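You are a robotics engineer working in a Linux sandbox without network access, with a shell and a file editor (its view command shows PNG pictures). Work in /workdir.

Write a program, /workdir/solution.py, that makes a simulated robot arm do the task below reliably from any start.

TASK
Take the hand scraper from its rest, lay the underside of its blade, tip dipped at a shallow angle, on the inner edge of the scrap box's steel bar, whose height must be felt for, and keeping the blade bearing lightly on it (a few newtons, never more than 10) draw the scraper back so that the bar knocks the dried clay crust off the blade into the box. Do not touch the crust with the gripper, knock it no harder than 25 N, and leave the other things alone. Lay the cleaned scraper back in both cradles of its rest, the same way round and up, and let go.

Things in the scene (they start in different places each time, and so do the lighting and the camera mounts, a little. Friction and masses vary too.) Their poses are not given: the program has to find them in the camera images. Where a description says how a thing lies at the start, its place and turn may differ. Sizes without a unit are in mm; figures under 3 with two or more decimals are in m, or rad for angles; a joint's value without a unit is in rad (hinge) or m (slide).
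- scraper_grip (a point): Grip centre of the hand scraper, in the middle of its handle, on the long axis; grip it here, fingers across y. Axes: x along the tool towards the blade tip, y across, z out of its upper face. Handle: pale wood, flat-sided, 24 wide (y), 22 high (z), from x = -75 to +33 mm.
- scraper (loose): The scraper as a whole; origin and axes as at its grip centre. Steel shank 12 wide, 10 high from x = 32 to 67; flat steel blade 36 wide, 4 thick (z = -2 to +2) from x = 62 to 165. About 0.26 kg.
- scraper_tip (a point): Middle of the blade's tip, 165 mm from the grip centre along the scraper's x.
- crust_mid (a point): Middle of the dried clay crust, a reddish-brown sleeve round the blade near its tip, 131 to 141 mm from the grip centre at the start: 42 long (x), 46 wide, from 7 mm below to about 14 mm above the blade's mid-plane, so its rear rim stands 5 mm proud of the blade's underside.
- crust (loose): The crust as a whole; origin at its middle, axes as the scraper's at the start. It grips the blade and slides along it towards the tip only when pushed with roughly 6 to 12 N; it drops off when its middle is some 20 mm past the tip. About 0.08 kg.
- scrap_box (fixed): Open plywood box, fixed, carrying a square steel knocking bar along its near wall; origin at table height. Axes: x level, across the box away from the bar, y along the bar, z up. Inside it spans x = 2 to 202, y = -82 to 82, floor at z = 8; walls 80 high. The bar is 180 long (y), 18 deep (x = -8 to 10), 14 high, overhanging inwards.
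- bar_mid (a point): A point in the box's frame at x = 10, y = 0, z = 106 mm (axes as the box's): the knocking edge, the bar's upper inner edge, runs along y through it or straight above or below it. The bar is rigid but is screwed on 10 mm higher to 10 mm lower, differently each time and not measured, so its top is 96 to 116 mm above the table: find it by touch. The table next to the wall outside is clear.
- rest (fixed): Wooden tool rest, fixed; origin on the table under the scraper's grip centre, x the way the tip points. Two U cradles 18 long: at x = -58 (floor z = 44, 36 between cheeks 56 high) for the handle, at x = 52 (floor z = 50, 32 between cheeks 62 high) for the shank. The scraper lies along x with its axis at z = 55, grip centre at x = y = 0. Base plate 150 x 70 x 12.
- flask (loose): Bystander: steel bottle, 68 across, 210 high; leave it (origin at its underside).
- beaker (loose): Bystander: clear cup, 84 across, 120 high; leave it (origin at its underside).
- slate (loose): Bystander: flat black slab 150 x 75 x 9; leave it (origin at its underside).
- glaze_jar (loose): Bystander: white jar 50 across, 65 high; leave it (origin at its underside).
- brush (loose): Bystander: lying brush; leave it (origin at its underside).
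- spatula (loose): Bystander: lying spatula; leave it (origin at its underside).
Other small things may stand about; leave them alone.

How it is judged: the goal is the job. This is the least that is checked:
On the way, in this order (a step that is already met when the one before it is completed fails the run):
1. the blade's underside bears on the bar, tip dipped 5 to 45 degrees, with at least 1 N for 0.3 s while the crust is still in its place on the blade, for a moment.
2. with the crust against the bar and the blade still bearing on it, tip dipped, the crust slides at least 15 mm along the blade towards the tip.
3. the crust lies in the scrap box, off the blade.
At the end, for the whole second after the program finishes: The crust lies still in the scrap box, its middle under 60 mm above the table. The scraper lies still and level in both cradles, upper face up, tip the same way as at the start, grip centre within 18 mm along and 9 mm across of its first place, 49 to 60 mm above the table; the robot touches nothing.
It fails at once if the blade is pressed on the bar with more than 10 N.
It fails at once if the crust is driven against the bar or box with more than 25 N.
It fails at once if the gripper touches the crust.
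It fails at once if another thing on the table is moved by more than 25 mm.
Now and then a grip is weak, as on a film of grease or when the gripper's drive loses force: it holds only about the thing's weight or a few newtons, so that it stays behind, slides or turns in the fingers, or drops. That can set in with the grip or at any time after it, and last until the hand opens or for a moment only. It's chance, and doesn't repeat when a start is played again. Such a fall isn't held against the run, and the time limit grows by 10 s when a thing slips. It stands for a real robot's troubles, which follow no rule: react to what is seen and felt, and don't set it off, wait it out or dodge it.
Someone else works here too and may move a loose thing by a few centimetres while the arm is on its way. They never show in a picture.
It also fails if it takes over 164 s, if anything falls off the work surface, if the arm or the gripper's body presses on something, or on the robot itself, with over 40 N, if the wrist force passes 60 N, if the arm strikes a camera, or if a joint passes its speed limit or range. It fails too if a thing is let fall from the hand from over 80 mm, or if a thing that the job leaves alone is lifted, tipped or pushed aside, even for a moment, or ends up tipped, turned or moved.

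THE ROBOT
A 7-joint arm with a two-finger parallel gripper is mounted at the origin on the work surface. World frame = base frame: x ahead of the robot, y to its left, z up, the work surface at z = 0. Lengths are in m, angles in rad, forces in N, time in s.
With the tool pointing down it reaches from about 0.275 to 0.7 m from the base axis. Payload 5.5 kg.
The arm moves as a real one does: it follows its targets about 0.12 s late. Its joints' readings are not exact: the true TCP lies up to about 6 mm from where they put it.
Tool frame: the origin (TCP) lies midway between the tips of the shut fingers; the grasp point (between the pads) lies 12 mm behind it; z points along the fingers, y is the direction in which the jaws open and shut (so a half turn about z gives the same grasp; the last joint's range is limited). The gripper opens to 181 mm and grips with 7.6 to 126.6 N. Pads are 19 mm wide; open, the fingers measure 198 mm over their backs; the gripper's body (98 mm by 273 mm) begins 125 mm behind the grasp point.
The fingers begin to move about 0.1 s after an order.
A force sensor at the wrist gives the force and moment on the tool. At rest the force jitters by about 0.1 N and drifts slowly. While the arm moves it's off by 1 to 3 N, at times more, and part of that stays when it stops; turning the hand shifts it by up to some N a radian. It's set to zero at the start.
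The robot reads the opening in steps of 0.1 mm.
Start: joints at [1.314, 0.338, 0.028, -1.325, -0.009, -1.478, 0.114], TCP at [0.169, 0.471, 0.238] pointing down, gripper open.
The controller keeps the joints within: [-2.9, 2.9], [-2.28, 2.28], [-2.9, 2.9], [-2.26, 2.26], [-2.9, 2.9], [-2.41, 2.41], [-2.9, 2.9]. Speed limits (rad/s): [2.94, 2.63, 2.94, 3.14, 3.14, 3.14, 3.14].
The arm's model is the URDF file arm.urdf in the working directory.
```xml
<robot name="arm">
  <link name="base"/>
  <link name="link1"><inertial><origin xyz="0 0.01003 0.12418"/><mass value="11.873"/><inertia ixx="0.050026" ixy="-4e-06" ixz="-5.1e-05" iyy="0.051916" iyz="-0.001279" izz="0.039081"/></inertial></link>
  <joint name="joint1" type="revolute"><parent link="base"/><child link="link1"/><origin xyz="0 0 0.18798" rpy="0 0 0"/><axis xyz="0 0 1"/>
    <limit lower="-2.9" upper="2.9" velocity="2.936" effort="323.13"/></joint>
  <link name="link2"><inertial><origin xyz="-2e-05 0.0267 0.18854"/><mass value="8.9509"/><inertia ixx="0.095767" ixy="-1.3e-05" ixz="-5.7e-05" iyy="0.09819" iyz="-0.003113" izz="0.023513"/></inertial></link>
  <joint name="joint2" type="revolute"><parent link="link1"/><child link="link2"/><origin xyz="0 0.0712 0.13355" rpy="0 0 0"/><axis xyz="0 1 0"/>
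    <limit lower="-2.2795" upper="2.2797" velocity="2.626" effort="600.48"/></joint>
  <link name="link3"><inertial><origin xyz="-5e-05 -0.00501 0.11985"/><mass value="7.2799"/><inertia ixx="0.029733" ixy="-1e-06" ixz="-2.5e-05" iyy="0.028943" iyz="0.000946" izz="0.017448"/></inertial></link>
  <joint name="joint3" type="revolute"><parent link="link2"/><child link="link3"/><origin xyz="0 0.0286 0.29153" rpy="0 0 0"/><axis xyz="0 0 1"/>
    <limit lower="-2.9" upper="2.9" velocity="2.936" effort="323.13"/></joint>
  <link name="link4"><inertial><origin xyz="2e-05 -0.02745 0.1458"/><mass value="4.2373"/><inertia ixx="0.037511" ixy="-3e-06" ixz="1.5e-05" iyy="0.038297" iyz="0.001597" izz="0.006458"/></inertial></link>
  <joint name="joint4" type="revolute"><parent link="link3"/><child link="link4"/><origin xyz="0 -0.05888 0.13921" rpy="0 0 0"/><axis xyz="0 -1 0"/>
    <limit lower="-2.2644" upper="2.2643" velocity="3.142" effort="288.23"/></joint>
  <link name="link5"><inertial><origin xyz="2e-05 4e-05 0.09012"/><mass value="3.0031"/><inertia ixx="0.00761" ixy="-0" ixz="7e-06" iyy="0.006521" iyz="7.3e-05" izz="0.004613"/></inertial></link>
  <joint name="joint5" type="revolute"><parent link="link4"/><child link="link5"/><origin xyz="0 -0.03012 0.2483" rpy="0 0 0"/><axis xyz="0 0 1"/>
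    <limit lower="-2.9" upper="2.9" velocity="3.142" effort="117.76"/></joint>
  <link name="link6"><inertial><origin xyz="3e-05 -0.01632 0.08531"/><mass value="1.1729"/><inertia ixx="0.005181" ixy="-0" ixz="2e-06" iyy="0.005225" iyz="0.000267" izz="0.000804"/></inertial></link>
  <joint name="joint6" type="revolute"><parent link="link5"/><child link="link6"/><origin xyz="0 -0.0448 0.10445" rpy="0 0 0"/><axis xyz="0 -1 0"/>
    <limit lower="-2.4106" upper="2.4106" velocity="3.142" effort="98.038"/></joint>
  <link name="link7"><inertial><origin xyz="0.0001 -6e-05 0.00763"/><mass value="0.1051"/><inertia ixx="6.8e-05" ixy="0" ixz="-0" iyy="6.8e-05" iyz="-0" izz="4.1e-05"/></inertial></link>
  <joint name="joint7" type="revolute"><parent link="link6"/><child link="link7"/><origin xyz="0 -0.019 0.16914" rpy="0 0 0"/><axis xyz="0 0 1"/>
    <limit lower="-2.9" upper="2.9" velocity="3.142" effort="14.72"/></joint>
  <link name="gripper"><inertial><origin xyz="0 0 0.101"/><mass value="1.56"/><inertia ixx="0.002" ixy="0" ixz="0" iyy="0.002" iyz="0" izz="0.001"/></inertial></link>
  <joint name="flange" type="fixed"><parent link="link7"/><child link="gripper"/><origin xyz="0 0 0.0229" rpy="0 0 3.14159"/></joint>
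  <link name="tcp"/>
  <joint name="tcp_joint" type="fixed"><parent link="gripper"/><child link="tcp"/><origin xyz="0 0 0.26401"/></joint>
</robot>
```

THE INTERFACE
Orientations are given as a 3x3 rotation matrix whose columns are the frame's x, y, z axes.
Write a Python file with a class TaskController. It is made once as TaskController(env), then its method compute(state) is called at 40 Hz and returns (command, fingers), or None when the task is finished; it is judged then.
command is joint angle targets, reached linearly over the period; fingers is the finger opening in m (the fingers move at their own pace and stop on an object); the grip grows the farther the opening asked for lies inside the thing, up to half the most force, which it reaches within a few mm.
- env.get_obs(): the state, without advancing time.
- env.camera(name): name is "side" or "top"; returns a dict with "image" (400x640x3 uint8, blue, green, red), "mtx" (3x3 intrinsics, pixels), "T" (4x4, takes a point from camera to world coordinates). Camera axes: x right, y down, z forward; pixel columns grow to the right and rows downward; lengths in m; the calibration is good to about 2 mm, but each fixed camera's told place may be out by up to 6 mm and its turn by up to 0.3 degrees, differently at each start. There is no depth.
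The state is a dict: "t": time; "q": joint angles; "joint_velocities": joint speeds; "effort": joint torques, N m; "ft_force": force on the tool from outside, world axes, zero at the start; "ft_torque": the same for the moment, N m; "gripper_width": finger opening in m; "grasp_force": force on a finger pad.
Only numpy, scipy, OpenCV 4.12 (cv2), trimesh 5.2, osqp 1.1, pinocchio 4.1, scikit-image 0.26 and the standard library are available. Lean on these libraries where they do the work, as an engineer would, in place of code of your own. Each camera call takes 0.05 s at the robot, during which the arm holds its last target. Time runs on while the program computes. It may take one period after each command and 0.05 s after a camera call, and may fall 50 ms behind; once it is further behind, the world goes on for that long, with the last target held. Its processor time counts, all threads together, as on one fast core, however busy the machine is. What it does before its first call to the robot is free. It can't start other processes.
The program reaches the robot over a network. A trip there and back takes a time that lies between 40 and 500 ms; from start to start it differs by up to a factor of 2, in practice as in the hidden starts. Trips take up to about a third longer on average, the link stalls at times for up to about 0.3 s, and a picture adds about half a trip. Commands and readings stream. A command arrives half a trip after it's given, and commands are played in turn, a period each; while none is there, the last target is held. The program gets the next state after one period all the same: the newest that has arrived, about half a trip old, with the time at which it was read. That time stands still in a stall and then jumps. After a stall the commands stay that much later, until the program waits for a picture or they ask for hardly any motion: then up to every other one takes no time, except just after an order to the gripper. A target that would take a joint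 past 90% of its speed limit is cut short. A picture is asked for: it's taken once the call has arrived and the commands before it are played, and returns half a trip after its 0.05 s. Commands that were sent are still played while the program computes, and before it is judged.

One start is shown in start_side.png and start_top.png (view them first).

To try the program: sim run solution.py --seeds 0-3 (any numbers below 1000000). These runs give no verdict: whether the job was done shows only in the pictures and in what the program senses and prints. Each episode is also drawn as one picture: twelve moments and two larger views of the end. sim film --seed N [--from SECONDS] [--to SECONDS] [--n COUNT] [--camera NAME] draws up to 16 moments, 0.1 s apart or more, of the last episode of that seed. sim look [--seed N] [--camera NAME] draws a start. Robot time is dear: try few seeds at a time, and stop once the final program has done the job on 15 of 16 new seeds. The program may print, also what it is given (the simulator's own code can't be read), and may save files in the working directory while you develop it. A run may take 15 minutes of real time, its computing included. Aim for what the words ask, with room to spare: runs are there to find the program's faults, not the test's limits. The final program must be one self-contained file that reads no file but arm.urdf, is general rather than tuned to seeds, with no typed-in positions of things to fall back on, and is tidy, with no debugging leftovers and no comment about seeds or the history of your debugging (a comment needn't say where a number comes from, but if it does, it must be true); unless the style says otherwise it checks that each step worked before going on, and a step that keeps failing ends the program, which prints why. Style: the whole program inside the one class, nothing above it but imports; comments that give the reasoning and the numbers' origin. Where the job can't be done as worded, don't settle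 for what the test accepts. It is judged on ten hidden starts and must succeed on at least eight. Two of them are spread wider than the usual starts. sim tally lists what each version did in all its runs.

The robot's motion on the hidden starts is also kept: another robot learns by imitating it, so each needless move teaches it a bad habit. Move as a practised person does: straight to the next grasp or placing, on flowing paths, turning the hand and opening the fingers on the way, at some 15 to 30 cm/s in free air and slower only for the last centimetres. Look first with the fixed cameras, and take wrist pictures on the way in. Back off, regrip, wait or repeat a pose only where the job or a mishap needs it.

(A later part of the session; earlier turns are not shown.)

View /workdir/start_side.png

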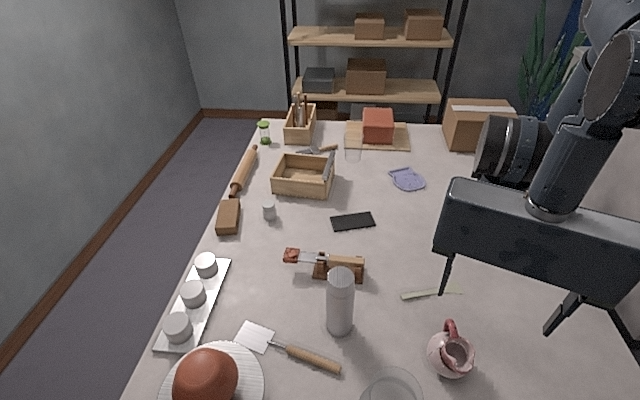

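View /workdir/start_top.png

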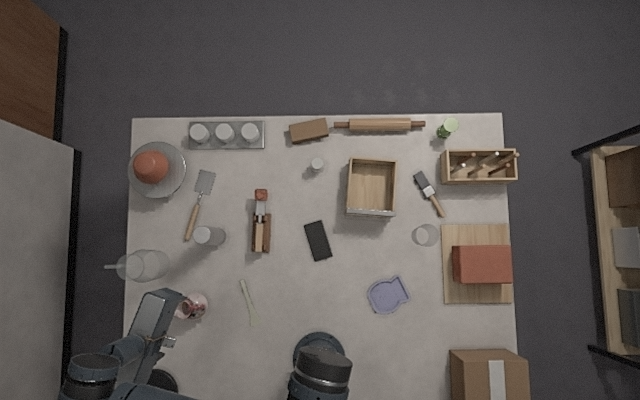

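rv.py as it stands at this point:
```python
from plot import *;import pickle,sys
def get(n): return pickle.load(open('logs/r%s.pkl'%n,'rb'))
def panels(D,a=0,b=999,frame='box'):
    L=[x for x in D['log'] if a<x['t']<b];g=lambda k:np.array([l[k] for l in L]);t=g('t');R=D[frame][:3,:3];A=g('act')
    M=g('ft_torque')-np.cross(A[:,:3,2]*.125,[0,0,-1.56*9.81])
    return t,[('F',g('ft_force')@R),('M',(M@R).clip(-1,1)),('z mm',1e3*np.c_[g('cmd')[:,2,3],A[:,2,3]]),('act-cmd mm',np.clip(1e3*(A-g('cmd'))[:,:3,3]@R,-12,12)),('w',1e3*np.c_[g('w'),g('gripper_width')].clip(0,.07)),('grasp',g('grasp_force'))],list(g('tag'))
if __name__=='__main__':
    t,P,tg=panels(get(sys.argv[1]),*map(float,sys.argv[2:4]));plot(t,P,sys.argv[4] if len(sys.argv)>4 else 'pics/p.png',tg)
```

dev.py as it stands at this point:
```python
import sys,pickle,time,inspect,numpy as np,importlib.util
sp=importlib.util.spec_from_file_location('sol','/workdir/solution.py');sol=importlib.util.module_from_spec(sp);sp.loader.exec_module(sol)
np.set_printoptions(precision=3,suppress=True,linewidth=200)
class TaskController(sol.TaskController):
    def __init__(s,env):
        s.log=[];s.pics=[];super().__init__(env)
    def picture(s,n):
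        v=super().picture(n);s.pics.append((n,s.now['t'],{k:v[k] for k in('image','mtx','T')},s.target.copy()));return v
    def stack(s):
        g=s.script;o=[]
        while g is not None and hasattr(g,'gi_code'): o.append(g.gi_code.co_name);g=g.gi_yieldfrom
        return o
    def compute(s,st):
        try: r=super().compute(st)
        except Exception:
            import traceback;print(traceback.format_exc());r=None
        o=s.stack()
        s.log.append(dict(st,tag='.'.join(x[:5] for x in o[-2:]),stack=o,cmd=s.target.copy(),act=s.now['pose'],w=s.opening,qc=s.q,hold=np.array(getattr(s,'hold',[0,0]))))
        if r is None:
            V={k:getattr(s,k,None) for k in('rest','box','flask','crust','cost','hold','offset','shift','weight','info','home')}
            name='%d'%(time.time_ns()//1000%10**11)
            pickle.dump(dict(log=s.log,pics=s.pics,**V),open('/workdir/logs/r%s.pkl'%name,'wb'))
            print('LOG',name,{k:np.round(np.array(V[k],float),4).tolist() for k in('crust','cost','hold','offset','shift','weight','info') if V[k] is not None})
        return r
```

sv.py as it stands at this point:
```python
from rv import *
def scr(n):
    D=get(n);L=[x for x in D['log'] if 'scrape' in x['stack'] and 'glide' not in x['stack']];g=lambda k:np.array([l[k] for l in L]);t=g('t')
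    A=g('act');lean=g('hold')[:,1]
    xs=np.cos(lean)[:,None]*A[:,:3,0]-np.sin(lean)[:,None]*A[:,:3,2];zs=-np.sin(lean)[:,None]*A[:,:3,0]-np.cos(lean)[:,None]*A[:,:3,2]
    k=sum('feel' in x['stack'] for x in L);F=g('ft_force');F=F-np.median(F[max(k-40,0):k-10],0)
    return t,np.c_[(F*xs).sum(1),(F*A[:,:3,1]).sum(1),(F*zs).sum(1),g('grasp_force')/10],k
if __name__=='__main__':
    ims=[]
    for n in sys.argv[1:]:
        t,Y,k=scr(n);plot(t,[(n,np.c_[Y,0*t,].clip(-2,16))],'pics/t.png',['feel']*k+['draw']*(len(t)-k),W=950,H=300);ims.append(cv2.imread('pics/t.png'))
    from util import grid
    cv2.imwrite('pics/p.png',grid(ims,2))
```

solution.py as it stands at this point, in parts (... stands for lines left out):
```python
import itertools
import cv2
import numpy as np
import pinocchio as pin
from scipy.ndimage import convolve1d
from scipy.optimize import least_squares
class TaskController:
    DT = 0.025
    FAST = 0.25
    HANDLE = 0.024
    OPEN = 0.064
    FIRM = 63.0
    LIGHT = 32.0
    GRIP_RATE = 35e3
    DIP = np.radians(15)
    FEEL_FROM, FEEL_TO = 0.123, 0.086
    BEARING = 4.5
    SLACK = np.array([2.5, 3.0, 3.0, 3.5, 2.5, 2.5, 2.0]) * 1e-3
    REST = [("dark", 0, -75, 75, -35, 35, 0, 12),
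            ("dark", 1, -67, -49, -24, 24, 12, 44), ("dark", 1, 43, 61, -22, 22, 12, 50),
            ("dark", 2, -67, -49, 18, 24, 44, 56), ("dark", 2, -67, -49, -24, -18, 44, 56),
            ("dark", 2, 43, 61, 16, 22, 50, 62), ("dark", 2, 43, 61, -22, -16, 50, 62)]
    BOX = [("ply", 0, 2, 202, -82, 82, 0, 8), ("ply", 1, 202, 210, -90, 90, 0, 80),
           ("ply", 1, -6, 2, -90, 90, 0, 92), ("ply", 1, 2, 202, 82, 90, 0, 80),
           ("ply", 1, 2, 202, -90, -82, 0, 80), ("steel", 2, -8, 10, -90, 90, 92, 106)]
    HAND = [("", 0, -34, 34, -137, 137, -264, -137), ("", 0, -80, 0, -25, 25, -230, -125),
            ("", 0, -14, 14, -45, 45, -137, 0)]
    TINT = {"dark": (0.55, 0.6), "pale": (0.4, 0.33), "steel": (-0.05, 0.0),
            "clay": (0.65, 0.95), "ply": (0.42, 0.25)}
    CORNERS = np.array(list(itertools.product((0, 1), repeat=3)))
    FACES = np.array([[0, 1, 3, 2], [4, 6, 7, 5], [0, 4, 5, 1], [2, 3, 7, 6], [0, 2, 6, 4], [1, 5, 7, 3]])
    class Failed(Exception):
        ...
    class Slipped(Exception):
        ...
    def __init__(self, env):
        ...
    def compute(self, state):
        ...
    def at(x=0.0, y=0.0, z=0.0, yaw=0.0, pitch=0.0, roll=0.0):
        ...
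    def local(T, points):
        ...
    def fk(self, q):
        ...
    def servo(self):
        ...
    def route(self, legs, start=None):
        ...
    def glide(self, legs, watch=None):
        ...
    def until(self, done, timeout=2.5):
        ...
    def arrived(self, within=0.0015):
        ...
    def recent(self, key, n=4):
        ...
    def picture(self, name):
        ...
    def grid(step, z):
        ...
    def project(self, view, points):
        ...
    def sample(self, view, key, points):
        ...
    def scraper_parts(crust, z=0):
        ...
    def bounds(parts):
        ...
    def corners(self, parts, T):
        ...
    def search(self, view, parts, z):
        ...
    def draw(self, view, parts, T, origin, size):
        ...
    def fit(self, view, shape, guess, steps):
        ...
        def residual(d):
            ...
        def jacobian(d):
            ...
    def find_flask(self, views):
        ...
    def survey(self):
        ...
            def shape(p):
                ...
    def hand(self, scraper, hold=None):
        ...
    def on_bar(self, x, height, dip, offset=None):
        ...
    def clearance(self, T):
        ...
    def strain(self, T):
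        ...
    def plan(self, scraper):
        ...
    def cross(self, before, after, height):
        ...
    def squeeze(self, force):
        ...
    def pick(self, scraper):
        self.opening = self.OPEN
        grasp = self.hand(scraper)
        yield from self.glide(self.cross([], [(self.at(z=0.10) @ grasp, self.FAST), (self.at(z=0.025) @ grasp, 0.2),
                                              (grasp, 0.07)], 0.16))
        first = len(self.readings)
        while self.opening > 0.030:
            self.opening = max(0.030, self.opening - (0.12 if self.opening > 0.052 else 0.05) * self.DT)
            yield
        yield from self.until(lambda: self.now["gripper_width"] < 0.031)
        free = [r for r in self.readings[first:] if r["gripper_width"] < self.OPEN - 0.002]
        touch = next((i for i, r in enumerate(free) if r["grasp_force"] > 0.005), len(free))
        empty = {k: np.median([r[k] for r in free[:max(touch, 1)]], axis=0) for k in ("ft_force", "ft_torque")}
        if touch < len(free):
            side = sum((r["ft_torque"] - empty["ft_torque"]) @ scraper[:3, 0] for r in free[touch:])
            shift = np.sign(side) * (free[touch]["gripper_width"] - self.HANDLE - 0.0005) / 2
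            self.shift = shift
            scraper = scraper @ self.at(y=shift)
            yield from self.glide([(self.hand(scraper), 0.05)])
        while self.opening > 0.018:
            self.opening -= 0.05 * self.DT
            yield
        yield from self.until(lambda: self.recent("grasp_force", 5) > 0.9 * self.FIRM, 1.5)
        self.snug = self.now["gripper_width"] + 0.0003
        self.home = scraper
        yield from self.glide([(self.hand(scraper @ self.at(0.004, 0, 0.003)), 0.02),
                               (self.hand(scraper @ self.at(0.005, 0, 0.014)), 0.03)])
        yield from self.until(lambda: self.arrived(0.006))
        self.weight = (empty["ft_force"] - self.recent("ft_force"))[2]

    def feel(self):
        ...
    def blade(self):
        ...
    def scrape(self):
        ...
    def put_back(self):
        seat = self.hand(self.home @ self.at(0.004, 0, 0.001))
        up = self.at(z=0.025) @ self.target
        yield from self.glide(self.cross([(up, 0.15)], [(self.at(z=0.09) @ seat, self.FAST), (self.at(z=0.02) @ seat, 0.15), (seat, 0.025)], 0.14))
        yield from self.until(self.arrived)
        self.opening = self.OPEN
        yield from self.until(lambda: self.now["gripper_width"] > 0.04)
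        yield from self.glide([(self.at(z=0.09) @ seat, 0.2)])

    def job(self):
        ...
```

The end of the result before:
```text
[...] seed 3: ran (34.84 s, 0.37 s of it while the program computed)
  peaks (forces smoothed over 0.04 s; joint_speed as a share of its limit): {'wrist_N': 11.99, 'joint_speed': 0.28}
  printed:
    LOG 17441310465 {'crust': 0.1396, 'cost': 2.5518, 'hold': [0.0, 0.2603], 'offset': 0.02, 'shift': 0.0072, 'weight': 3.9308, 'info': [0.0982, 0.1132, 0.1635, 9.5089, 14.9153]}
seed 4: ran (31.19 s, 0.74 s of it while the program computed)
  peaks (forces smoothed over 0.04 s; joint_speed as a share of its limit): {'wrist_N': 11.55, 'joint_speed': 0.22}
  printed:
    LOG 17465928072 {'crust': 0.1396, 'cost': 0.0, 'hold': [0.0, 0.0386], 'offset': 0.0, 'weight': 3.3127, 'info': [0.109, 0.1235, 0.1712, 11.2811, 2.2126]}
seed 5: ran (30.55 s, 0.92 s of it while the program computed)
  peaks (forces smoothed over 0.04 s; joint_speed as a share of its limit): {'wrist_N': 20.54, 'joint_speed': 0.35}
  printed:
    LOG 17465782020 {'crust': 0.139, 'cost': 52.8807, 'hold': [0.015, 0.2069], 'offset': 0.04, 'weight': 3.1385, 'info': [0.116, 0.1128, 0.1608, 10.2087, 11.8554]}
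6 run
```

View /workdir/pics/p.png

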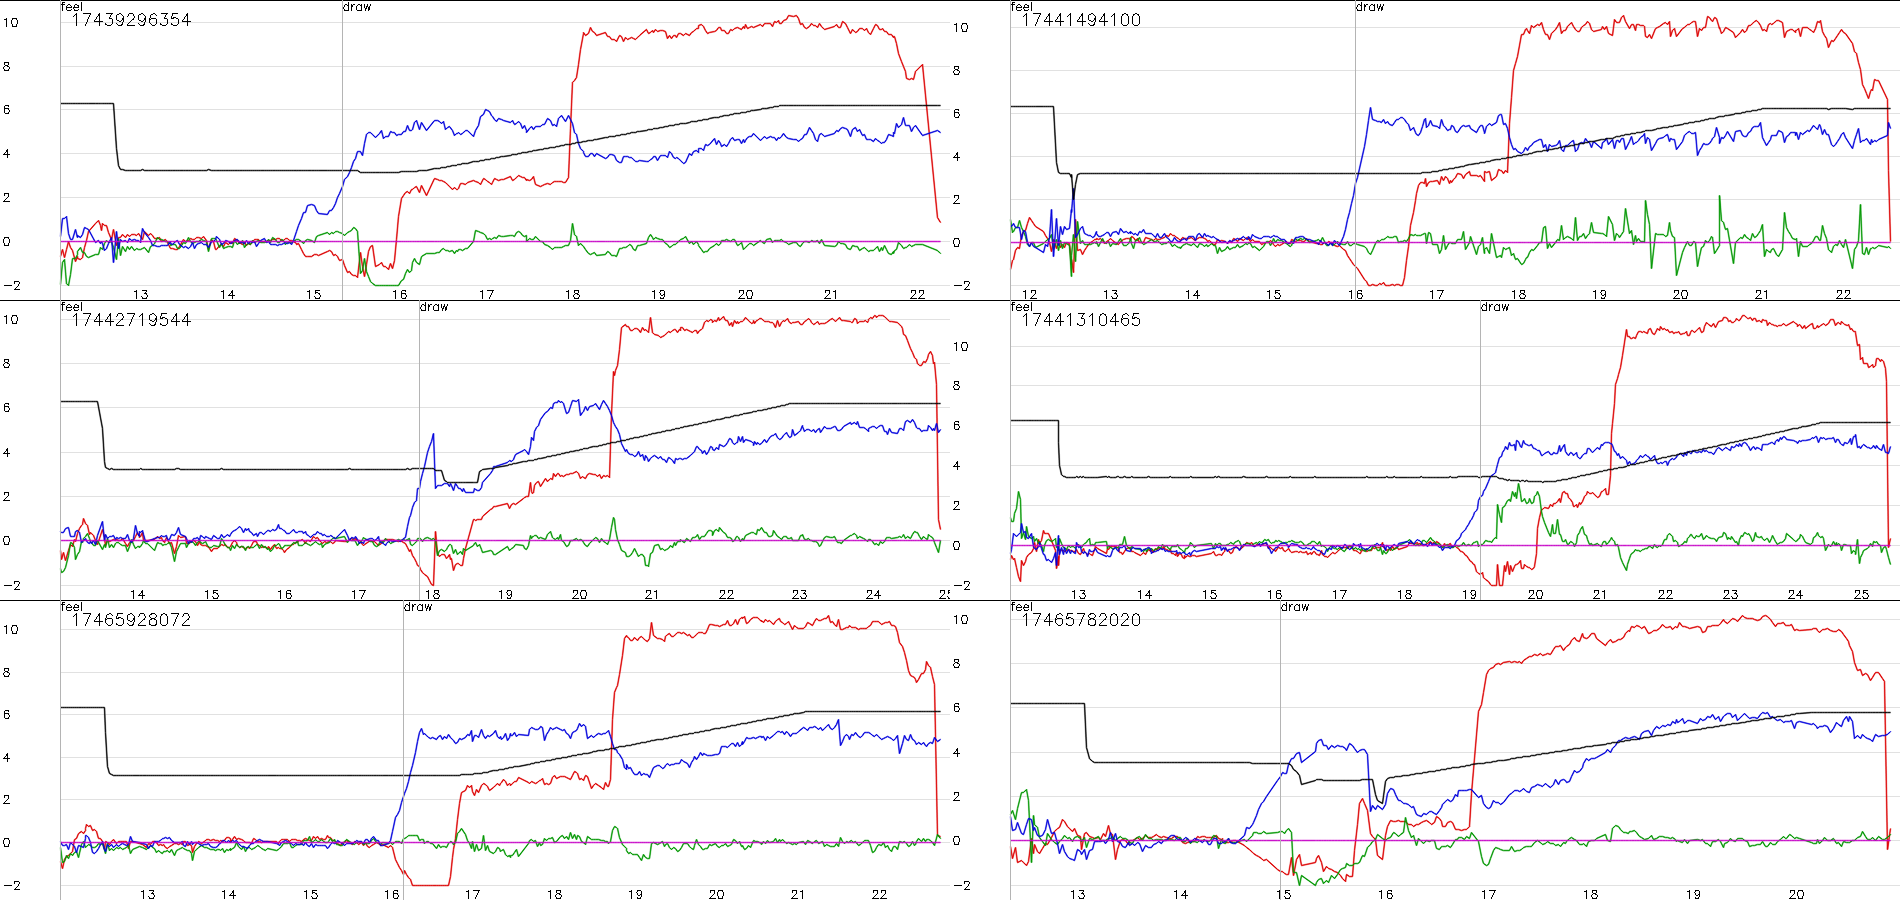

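```bash
cd /workdir; python - <<'E'
from rv import *
t,P,tg=panels(get(17441494100),4,99,'rest');plot(t,P,'pics/p.png',tg,H=170)
t,P,tg=panels(get(17465782020),4,99,'rest');P[4]=('w',P[4][1].clip(23,26));plot(t,P,'pics/p2.png',tg,H=170)
E
```

View /workdir/pics/p.png

View /workdir/pics/p2.png

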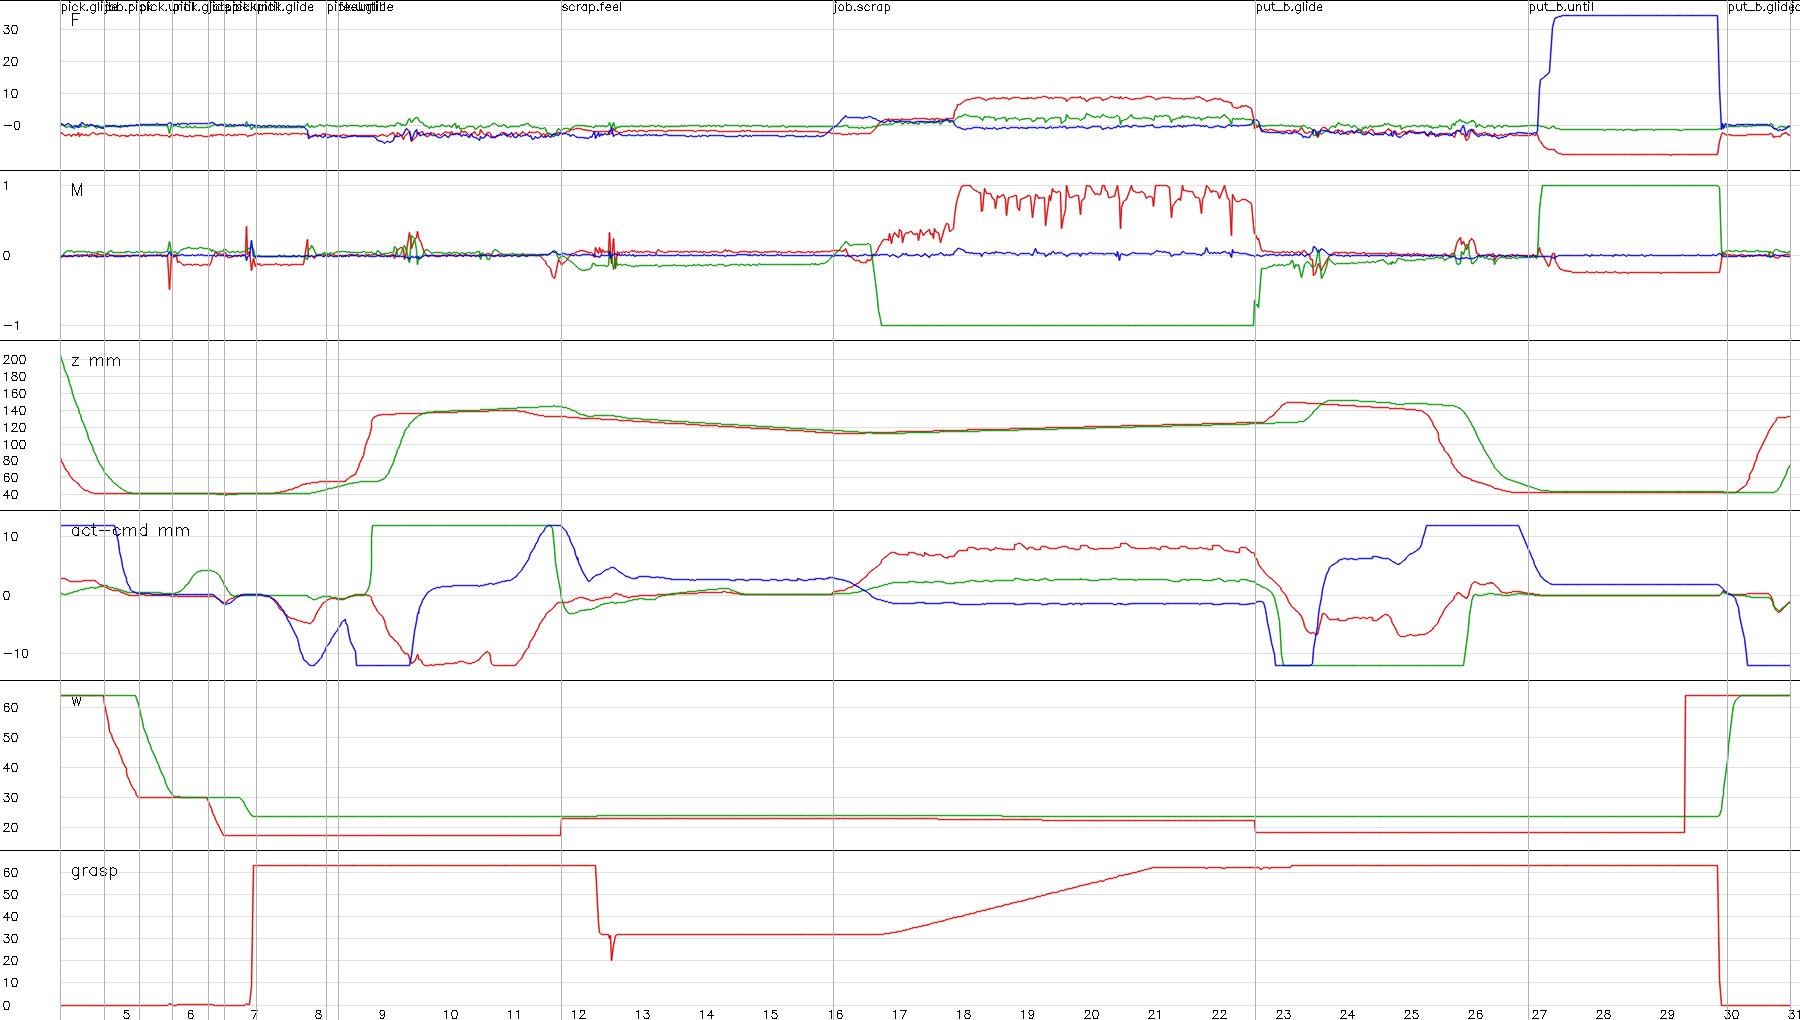

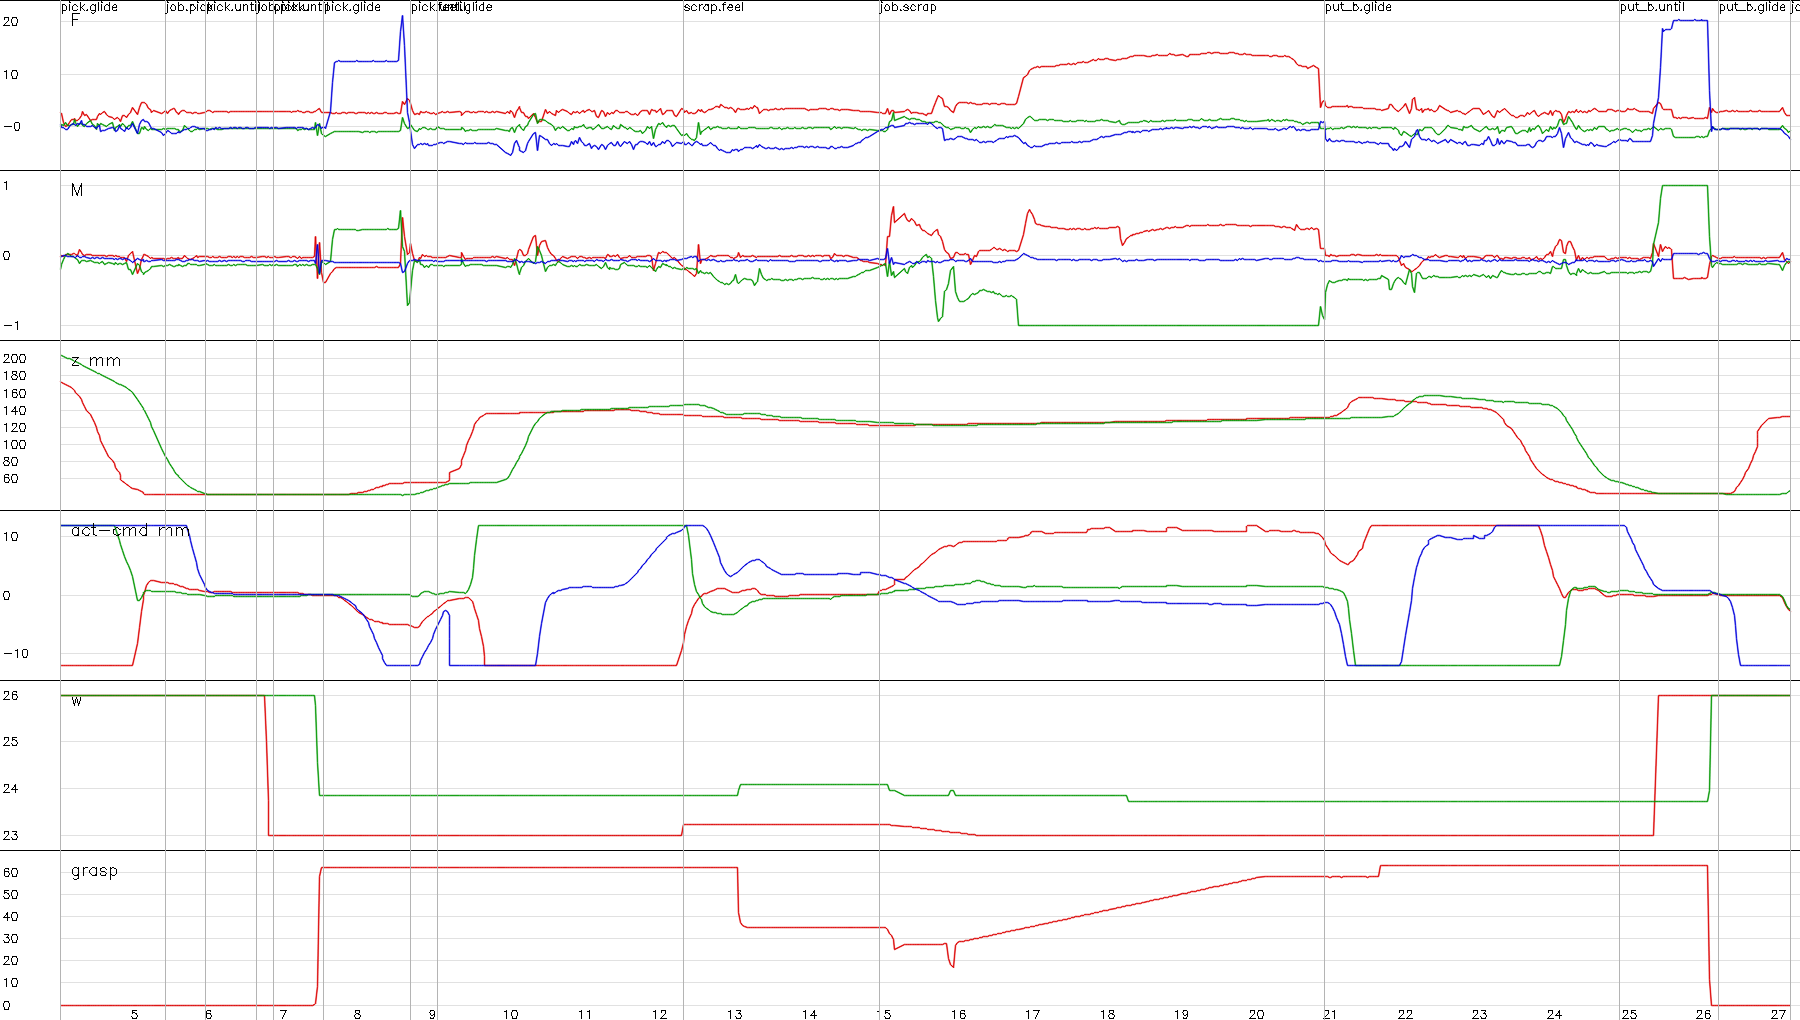

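```bash
cd /workdir; python - <<'E'
from rv import *
np.set_printoptions(precision=2,suppress=True,linewidth=200)
for n,a,b in((17441494100,12.25,12.8),(17465782020,15.7,16.2),(17442719544,17.9,18.4)):
    D=get(n);R=D['box'][:3,:3]
    for x in D['log']:
        if a<x['t']<b: print(round(x['t'],3),'%.2f %.1f'%(1e3*x['gripper_width'],x['grasp_force']),x['ft_force']@R,x['ft_torque']@R)
    print()
s=open('solution.py').read()
s=s.replace('''seat = self.hand(self.home @ self.at(0.004, 0, 0.001))''','''seat = self.hand(self.home @ self.at(0.004, 0, 0.002))''')
s=s.replace('''        yield from self.glide(self.cross([(up, 0.15)], [(self.at(z=0.09) @ seat, self.FAST), (self.at(z=0.02) @ seat, 0.15), (seat, 0.025)], 0.14))
        yield from self.until(self.arrived)''','''        def ease():
            if np.linalg.norm(self.target[:3, 3] - seat[:3, 3]) < 0.012:
                self.squeeze(16)
        yield from self.glide(self.cross([(up, 0.15)], [(self.at(z=0.09) @ seat, self.FAST), (self.at(z=0.02) @ seat, 0.15), (seat, 0.025)], 0.14), ease)
        yield from self.until(lambda: self.arrived(0.004))''')
s=s.replace("self.at(0.004, 0, 0.003)), 0.02","self.at(0.004, 0, 0.005)), 0.02")
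open('solution.py','w').write(s)
E
sim run dev.py --seeds 6-15 | tee out.txt | grep -v drawn; python sv.py $(grep -o 'LOG [0-9]*' out.txt | cut -c5-)
```

View /workdir/pics/p.png

```text
12.275 23.72 63.2 [-1.34  0.34 -3.81] [-0.02 -0.95  0.  ]
12.3 23.72 63.2 [-1.42  0.24 -3.44] [-0.02 -0.94  0.01]
12.317 23.72 63.2 [-1.58  0.15 -3.48] [-0.02 -0.92 -0.01]
12.342 23.72 63.2 [-1.67  0.09 -3.04] [-0.01 -0.87 -0.  ]
12.367 23.72 63.2 [-1.75 -0.07 -1.66] [-0.06 -0.85  0.01]
12.392 23.72 63.2 [-1.74  0.62 -3.91] [ 0.06 -0.91 -0.03]
12.425 23.84 37.2 [-1.73  0.15 -2.11] [-0.02 -0.89 -0.02]
12.45 23.84 32.7 [-1.68  0.65 -3.41] [ 0.07 -0.91 -0.03]
12.475 23.84 31.9 [-1.76  0.19 -2.47] [-0.02 -0.9   0.  ]
12.5 23.84 31.8 [-1.69  0.58 -2.85] [ 0.03 -0.91 -0.01]
12.533 23.84 31.8 [-1.78  0.28 -2.49] [-0.01 -0.9  -0.  ]
12.558 23.84 31.8 [-1.56  0.36 -2.65] [-0.   -0.91 -0.01]
12.583 23.84 31.8 [-1.62  0.44 -2.62] [-0.01 -0.89 -0.  ]
12.608 23.84 30.3 [-2.3   1.89 -1.49] [ 0.33 -0.77  0.04]
12.617 23.84 31.4 [-2.13  0.88 -1.71] [ 0.04 -0.79 -0.05]
12.642 23.96 20.1 [-2.42 -0.09 -0.45] [-0.12 -0.7  -0.01]
12.667 23.84 27.0 [-0.65  1.18 -3.31] [ 0.17 -1.    0.01]
12.692 23.84 31.3 [-1.97 -0.66 -2.8 ] [-0.2  -0.73  0.02]
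12.725 23.84 31.8 [-1.86  0.34 -2.53] [ 0.01 -0.9  -0.01]
12.75 23.84 31.8 [-2.07  0.2  -2.38] [-0.02 -0.88  0.  ]
12.775 23.84 31.8 [-1.97  0.39 -2.74] [-0.   -0.88 -0.01]

15.725 23.84 27.4 [2.56 0.46 0.77] [ 0.29 -0.78 -0.09]
15.75 23.84 27.4 [2.55 0.48 0.67] [ 0.28 -0.8  -0.1 ]
15.775 23.84 27.4 [3.67 0.4  0.3 ] [ 0.27 -1.07 -0.1 ]
15.8 23.84 27.4 [ 4.79  0.41 -0.13] [ 0.26 -1.41 -0.1 ]
15.825 23.84 27.4 [ 5.73  0.34 -0.23] [ 0.24 -1.65 -0.1 ]
15.85 23.84 27.5 [ 5.94  0.02 -0.21] [ 0.16 -1.7  -0.1 ]
15.875 23.84 27.5 [ 5.7   0.08 -0.16] [ 0.14 -1.66 -0.1 ]
15.9 23.84 27.5 [ 5.35 -0.31 -0.35] [ 0.07 -1.62 -0.09]
15.925 23.84 27.6 [ 3.84 -0.45 -2.65] [ 0.01 -1.25 -0.08]
15.95 23.84 27.7 [ 3.73 -0.59 -2.35] [-0.04 -1.21 -0.07]
15.975 23.84 20.9 [ 3.59 -0.69 -2.5 ] [-0.03 -1.13 -0.08]
16.0 23.96 18.2 [ 2.92 -0.92 -2.2 ] [-0.07 -0.94 -0.07]
16.05 23.96 17.0 [ 2.67 -0.73 -2.32] [-0.06 -0.88 -0.07]
16.075 23.84 26.7 [ 3.82 -0.63 -2.3 ] [-0.03 -1.24 -0.09]
16.1 23.84 28.2 [ 4.3  -0.72 -1.92] [-0.04 -1.33 -0.08]
16.125 23.84 28.5 [ 4.6  -0.79 -1.76] [-0.08 -1.38 -0.08]
16.15 23.84 28.7 [ 4.55 -1.02 -1.78] [-0.08 -1.38 -0.08]
16.175 23.84 28.8 [ 4.49 -0.95 -1.99] [-0.08 -1.38 -0.09]

17.917 23.84 32.4 [-1.46 -1.05 -1.33] [-0.01 -0.38 -0.02]
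17.917 23.84 32.4 [-1.46 -1.05 -1.33] [-0.01 -0.38 -0.02]
17.933 23.84 32.4 [-1.58 -1.01 -1.29] [-0.02 -0.38 -0.02]
17.958 23.84 32.4 [-1.62 -1.03 -1.  ] [-0.03 -0.36 -0.02]
17.983 23.84 32.4 [-1.71 -0.89 -0.59] [-0.05 -0.35 -0.01]
18.008 23.84 32.5 [-1.72 -1.05 -0.29] [-0.05 -0.33 -0.02]
18.05 23.84 32.5 [-1.68 -1.08  0.36] [-0.07 -0.31 -0.02]
18.075 23.84 32.5 [-1.81 -1.02  0.69] [-0.08 -0.3  -0.02]
18.1 23.84 32.5 [-1.95 -0.98  0.91] [-0.07 -0.28 -0.02]
18.125 23.84 32.5 [-2.03 -1.02  1.33] [-0.1  -0.26 -0.02]
18.158 23.84 31.6 [-0.05 -0.96 -1.64] [ 0.03 -0.63  0.08]
18.183 23.84 31.6 [-0.97 -0.26 -1.33] [ 0.14 -0.43 -0.01]
18.208 23.84 31.7 [-1.11 -0.5  -1.28] [ 0.07 -0.42 -0.  ]
18.233 23.84 31.7 [-1.03 -0.55 -1.3 ] [ 0.05 -0.44 -0.01]
18.275 23.84 27.4 [-1.02 -0.45 -1.21] [ 0.03 -0.44 -0.  ]
18.3 23.84 26.6 [-1.18 -0.54 -1.17] [ 0.02 -0.44 -0.  ]
18.325 23.84 26.3 [-1.13 -0.62 -1.19] [-0.01 -0.44 -0.  ]
18.35 23.84 26.2 [-1.06 -0.77 -1.36] [-0.02 -0.43 -0.01]
18.367 23.84 26.2 [-1.21 -0.77 -1.17] [-0.03 -0.43 -0.02]
18.367 23.84 26.2 [-1.21 -0.77 -1.17] [-0.03 -0.43 -0.02]
18.375 23.84 26.2 [-1.2  -0.73 -1.24] [-0.04 -0.42 -0.01]

seed 6: ran (36.38 s, 0.62 s of it while the program computed)
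  peaks (forces smoothed over 0.04 s; joint_speed as a share of its limit): {'wrist_N': 12.22, 'joint_speed': 0.22}
  printed:
    LOG 17540670517 {'crust': 0.1398, 'cost': 0.1111, 'hold': [0.0, 0.0493], 'offset': 0.0, 'shift': 0.0053, 'weight': 3.0426, 'info': [0.0979, 0.1212, 0.1696, 9.5907, 2.8247]}
seed 7: ran (24.35 s, 0.75 s of it while the program computed)
  peaks (forces smoothed over 0.04 s; joint_speed as a share of its limit): {'wrist_N': 5.29, 'joint_speed': 0.2}
  printed:
    Stopped: no bar
    LOG 17533599146 {'crust': 0.136, 'cost': 0.0, 'hold': [0.0, 0.0], 'offset': 0.0, 'shift': 0.0061, 'weight': 1.1594}
seed 8: ran (33.66 s, 0.9 s of it while the program computed)
  peaks (forces smoothed over 0.04 s; joint_speed as a share of its limit): {'wrist_N': 9.95, 'joint_speed': 0.26}
  printed:
    LOG 17537835012 {'crust': 0.1398, 'cost': 0.0, 'hold': [0.0, 0.0423], 'offset': 0.0, 'shift': 0.0088, 'weight': 3.719, 'info': [0.1058, 0.123, 0.1716, 10.7432, 2.4208]}
seed 9: ran (31.17 s, 0.65 s of it while the program computed)
  peaks (forces smoothed over 0.04 s; joint_speed as a share of its limit): {'wrist_N': 22.56, 'joint_speed': 0.55}
  printed:
    LOG 17541597488 {'crust': 0.1404, 'cost': 12.3331, 'hold': [0.015, 0.3969], 'offset': 0.0, 'weight': 3.7473, 'info': [0.1122, 0.1158, 0.1632, 10.9941, 22.7403]}
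seed 10: ran (28.46 s, 0.67 s of it while the program computed)
  peaks (forces smoothed over 0.04 s; joint_speed as a share of its limit): {'wrist_N': 10.04, 'joint_speed': 0.27}
  printed:
    LOG 17564878764 {'crust': 0.1396, 'cost': 0.0, 'hold': [0.0, 0.0432], 'offset': 0.0, 'weight': 3.6829, 'info': [0.1138, 0.1235, 0.172, 11.4362, 2.4764]}
seed 11: ran (32.27 s, 1.05 s of it while the program computed)
  peaks (forces smoothed over 0.04 s; joint_speed as a share of its limit): {'wrist_N': 45.11, 'joint_speed': 0.24}
  printed:
    LOG 17578702902 {'crust': 0.1326, 'cost': 0.0, 'hold': [0.0, 0.0585], 'offset': 0.0, 'shift': -0.004, 'weight': 16.7126, 'info': [0.1203, 0.112, 0.1699, 11.0038, 3.3545]}
seed 12: ran (28.03 s, 0.84 s of it while the program computed)
  peaks (forces smoothed over 0.04 s; joint_speed as a share of its limit): {'wrist_N': 13.09, 'joint_speed': 0.26}
  printed:
    LOG 17574159650 {'crust': 0.1352, 'cost': 0.0, 'hold': [0.0, 0.0432], 'offset': 0.0, 'weight': 3.452, 'info': [0.1127, 0.1103, 0.1636, 11.3584, 2.474]}
seed 13: ran (30.32 s, 0.71 s of it while the program computed)
  peaks (forces smoothed over 0.04 s; joint_speed as a share of its limit): {'wrist_N': 11.08, 'joint_speed': 0.24}
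  printed:
    LOG 17578387128 {'crust': 0.1394, 'cost': 0.0, 'hold': [0.0, 0.0374], 'offset': 0.0, 'weight': 4.1318, 'info': [0.1148, 0.1158, 0.1648, 11.9454, 2.1455]}
seed 14: ran (28.09 s, 0.74 s of it while the program computed)
  peaks (forces smoothed over 0.04 s; joint_speed as a share of its limit): {'wrist_N': 12.82, 'joint_speed': 0.26}
  printed:
    LOG 17602000850 {'crust': 0.1348, 'cost': 0.0, 'hold': [0.0, 0.0498], 'offset': 0.0, 'weight': 3.707, 'info': [0.1211, 0.1091, 0.1646, 11.6659, 2.8528]}
seed 15: ran (31.37 s, 0.61 s of it while the program computed)
  peaks (forces smoothed over 0.04 s; joint_speed as a share of its limit): {'wrist_N': 9.89, 'joint_speed': 0.23}
  printed:
    LOG 17616520926 {'crust': 0.1311, 'cost': 0.0, 'hold': [0.0, 0.0367], 'offset': 0.0, 'weight': 4.0681, 'info': [0.1155, 0.113, 0.1696, 12.0059, 2.1028]}
10 run
```

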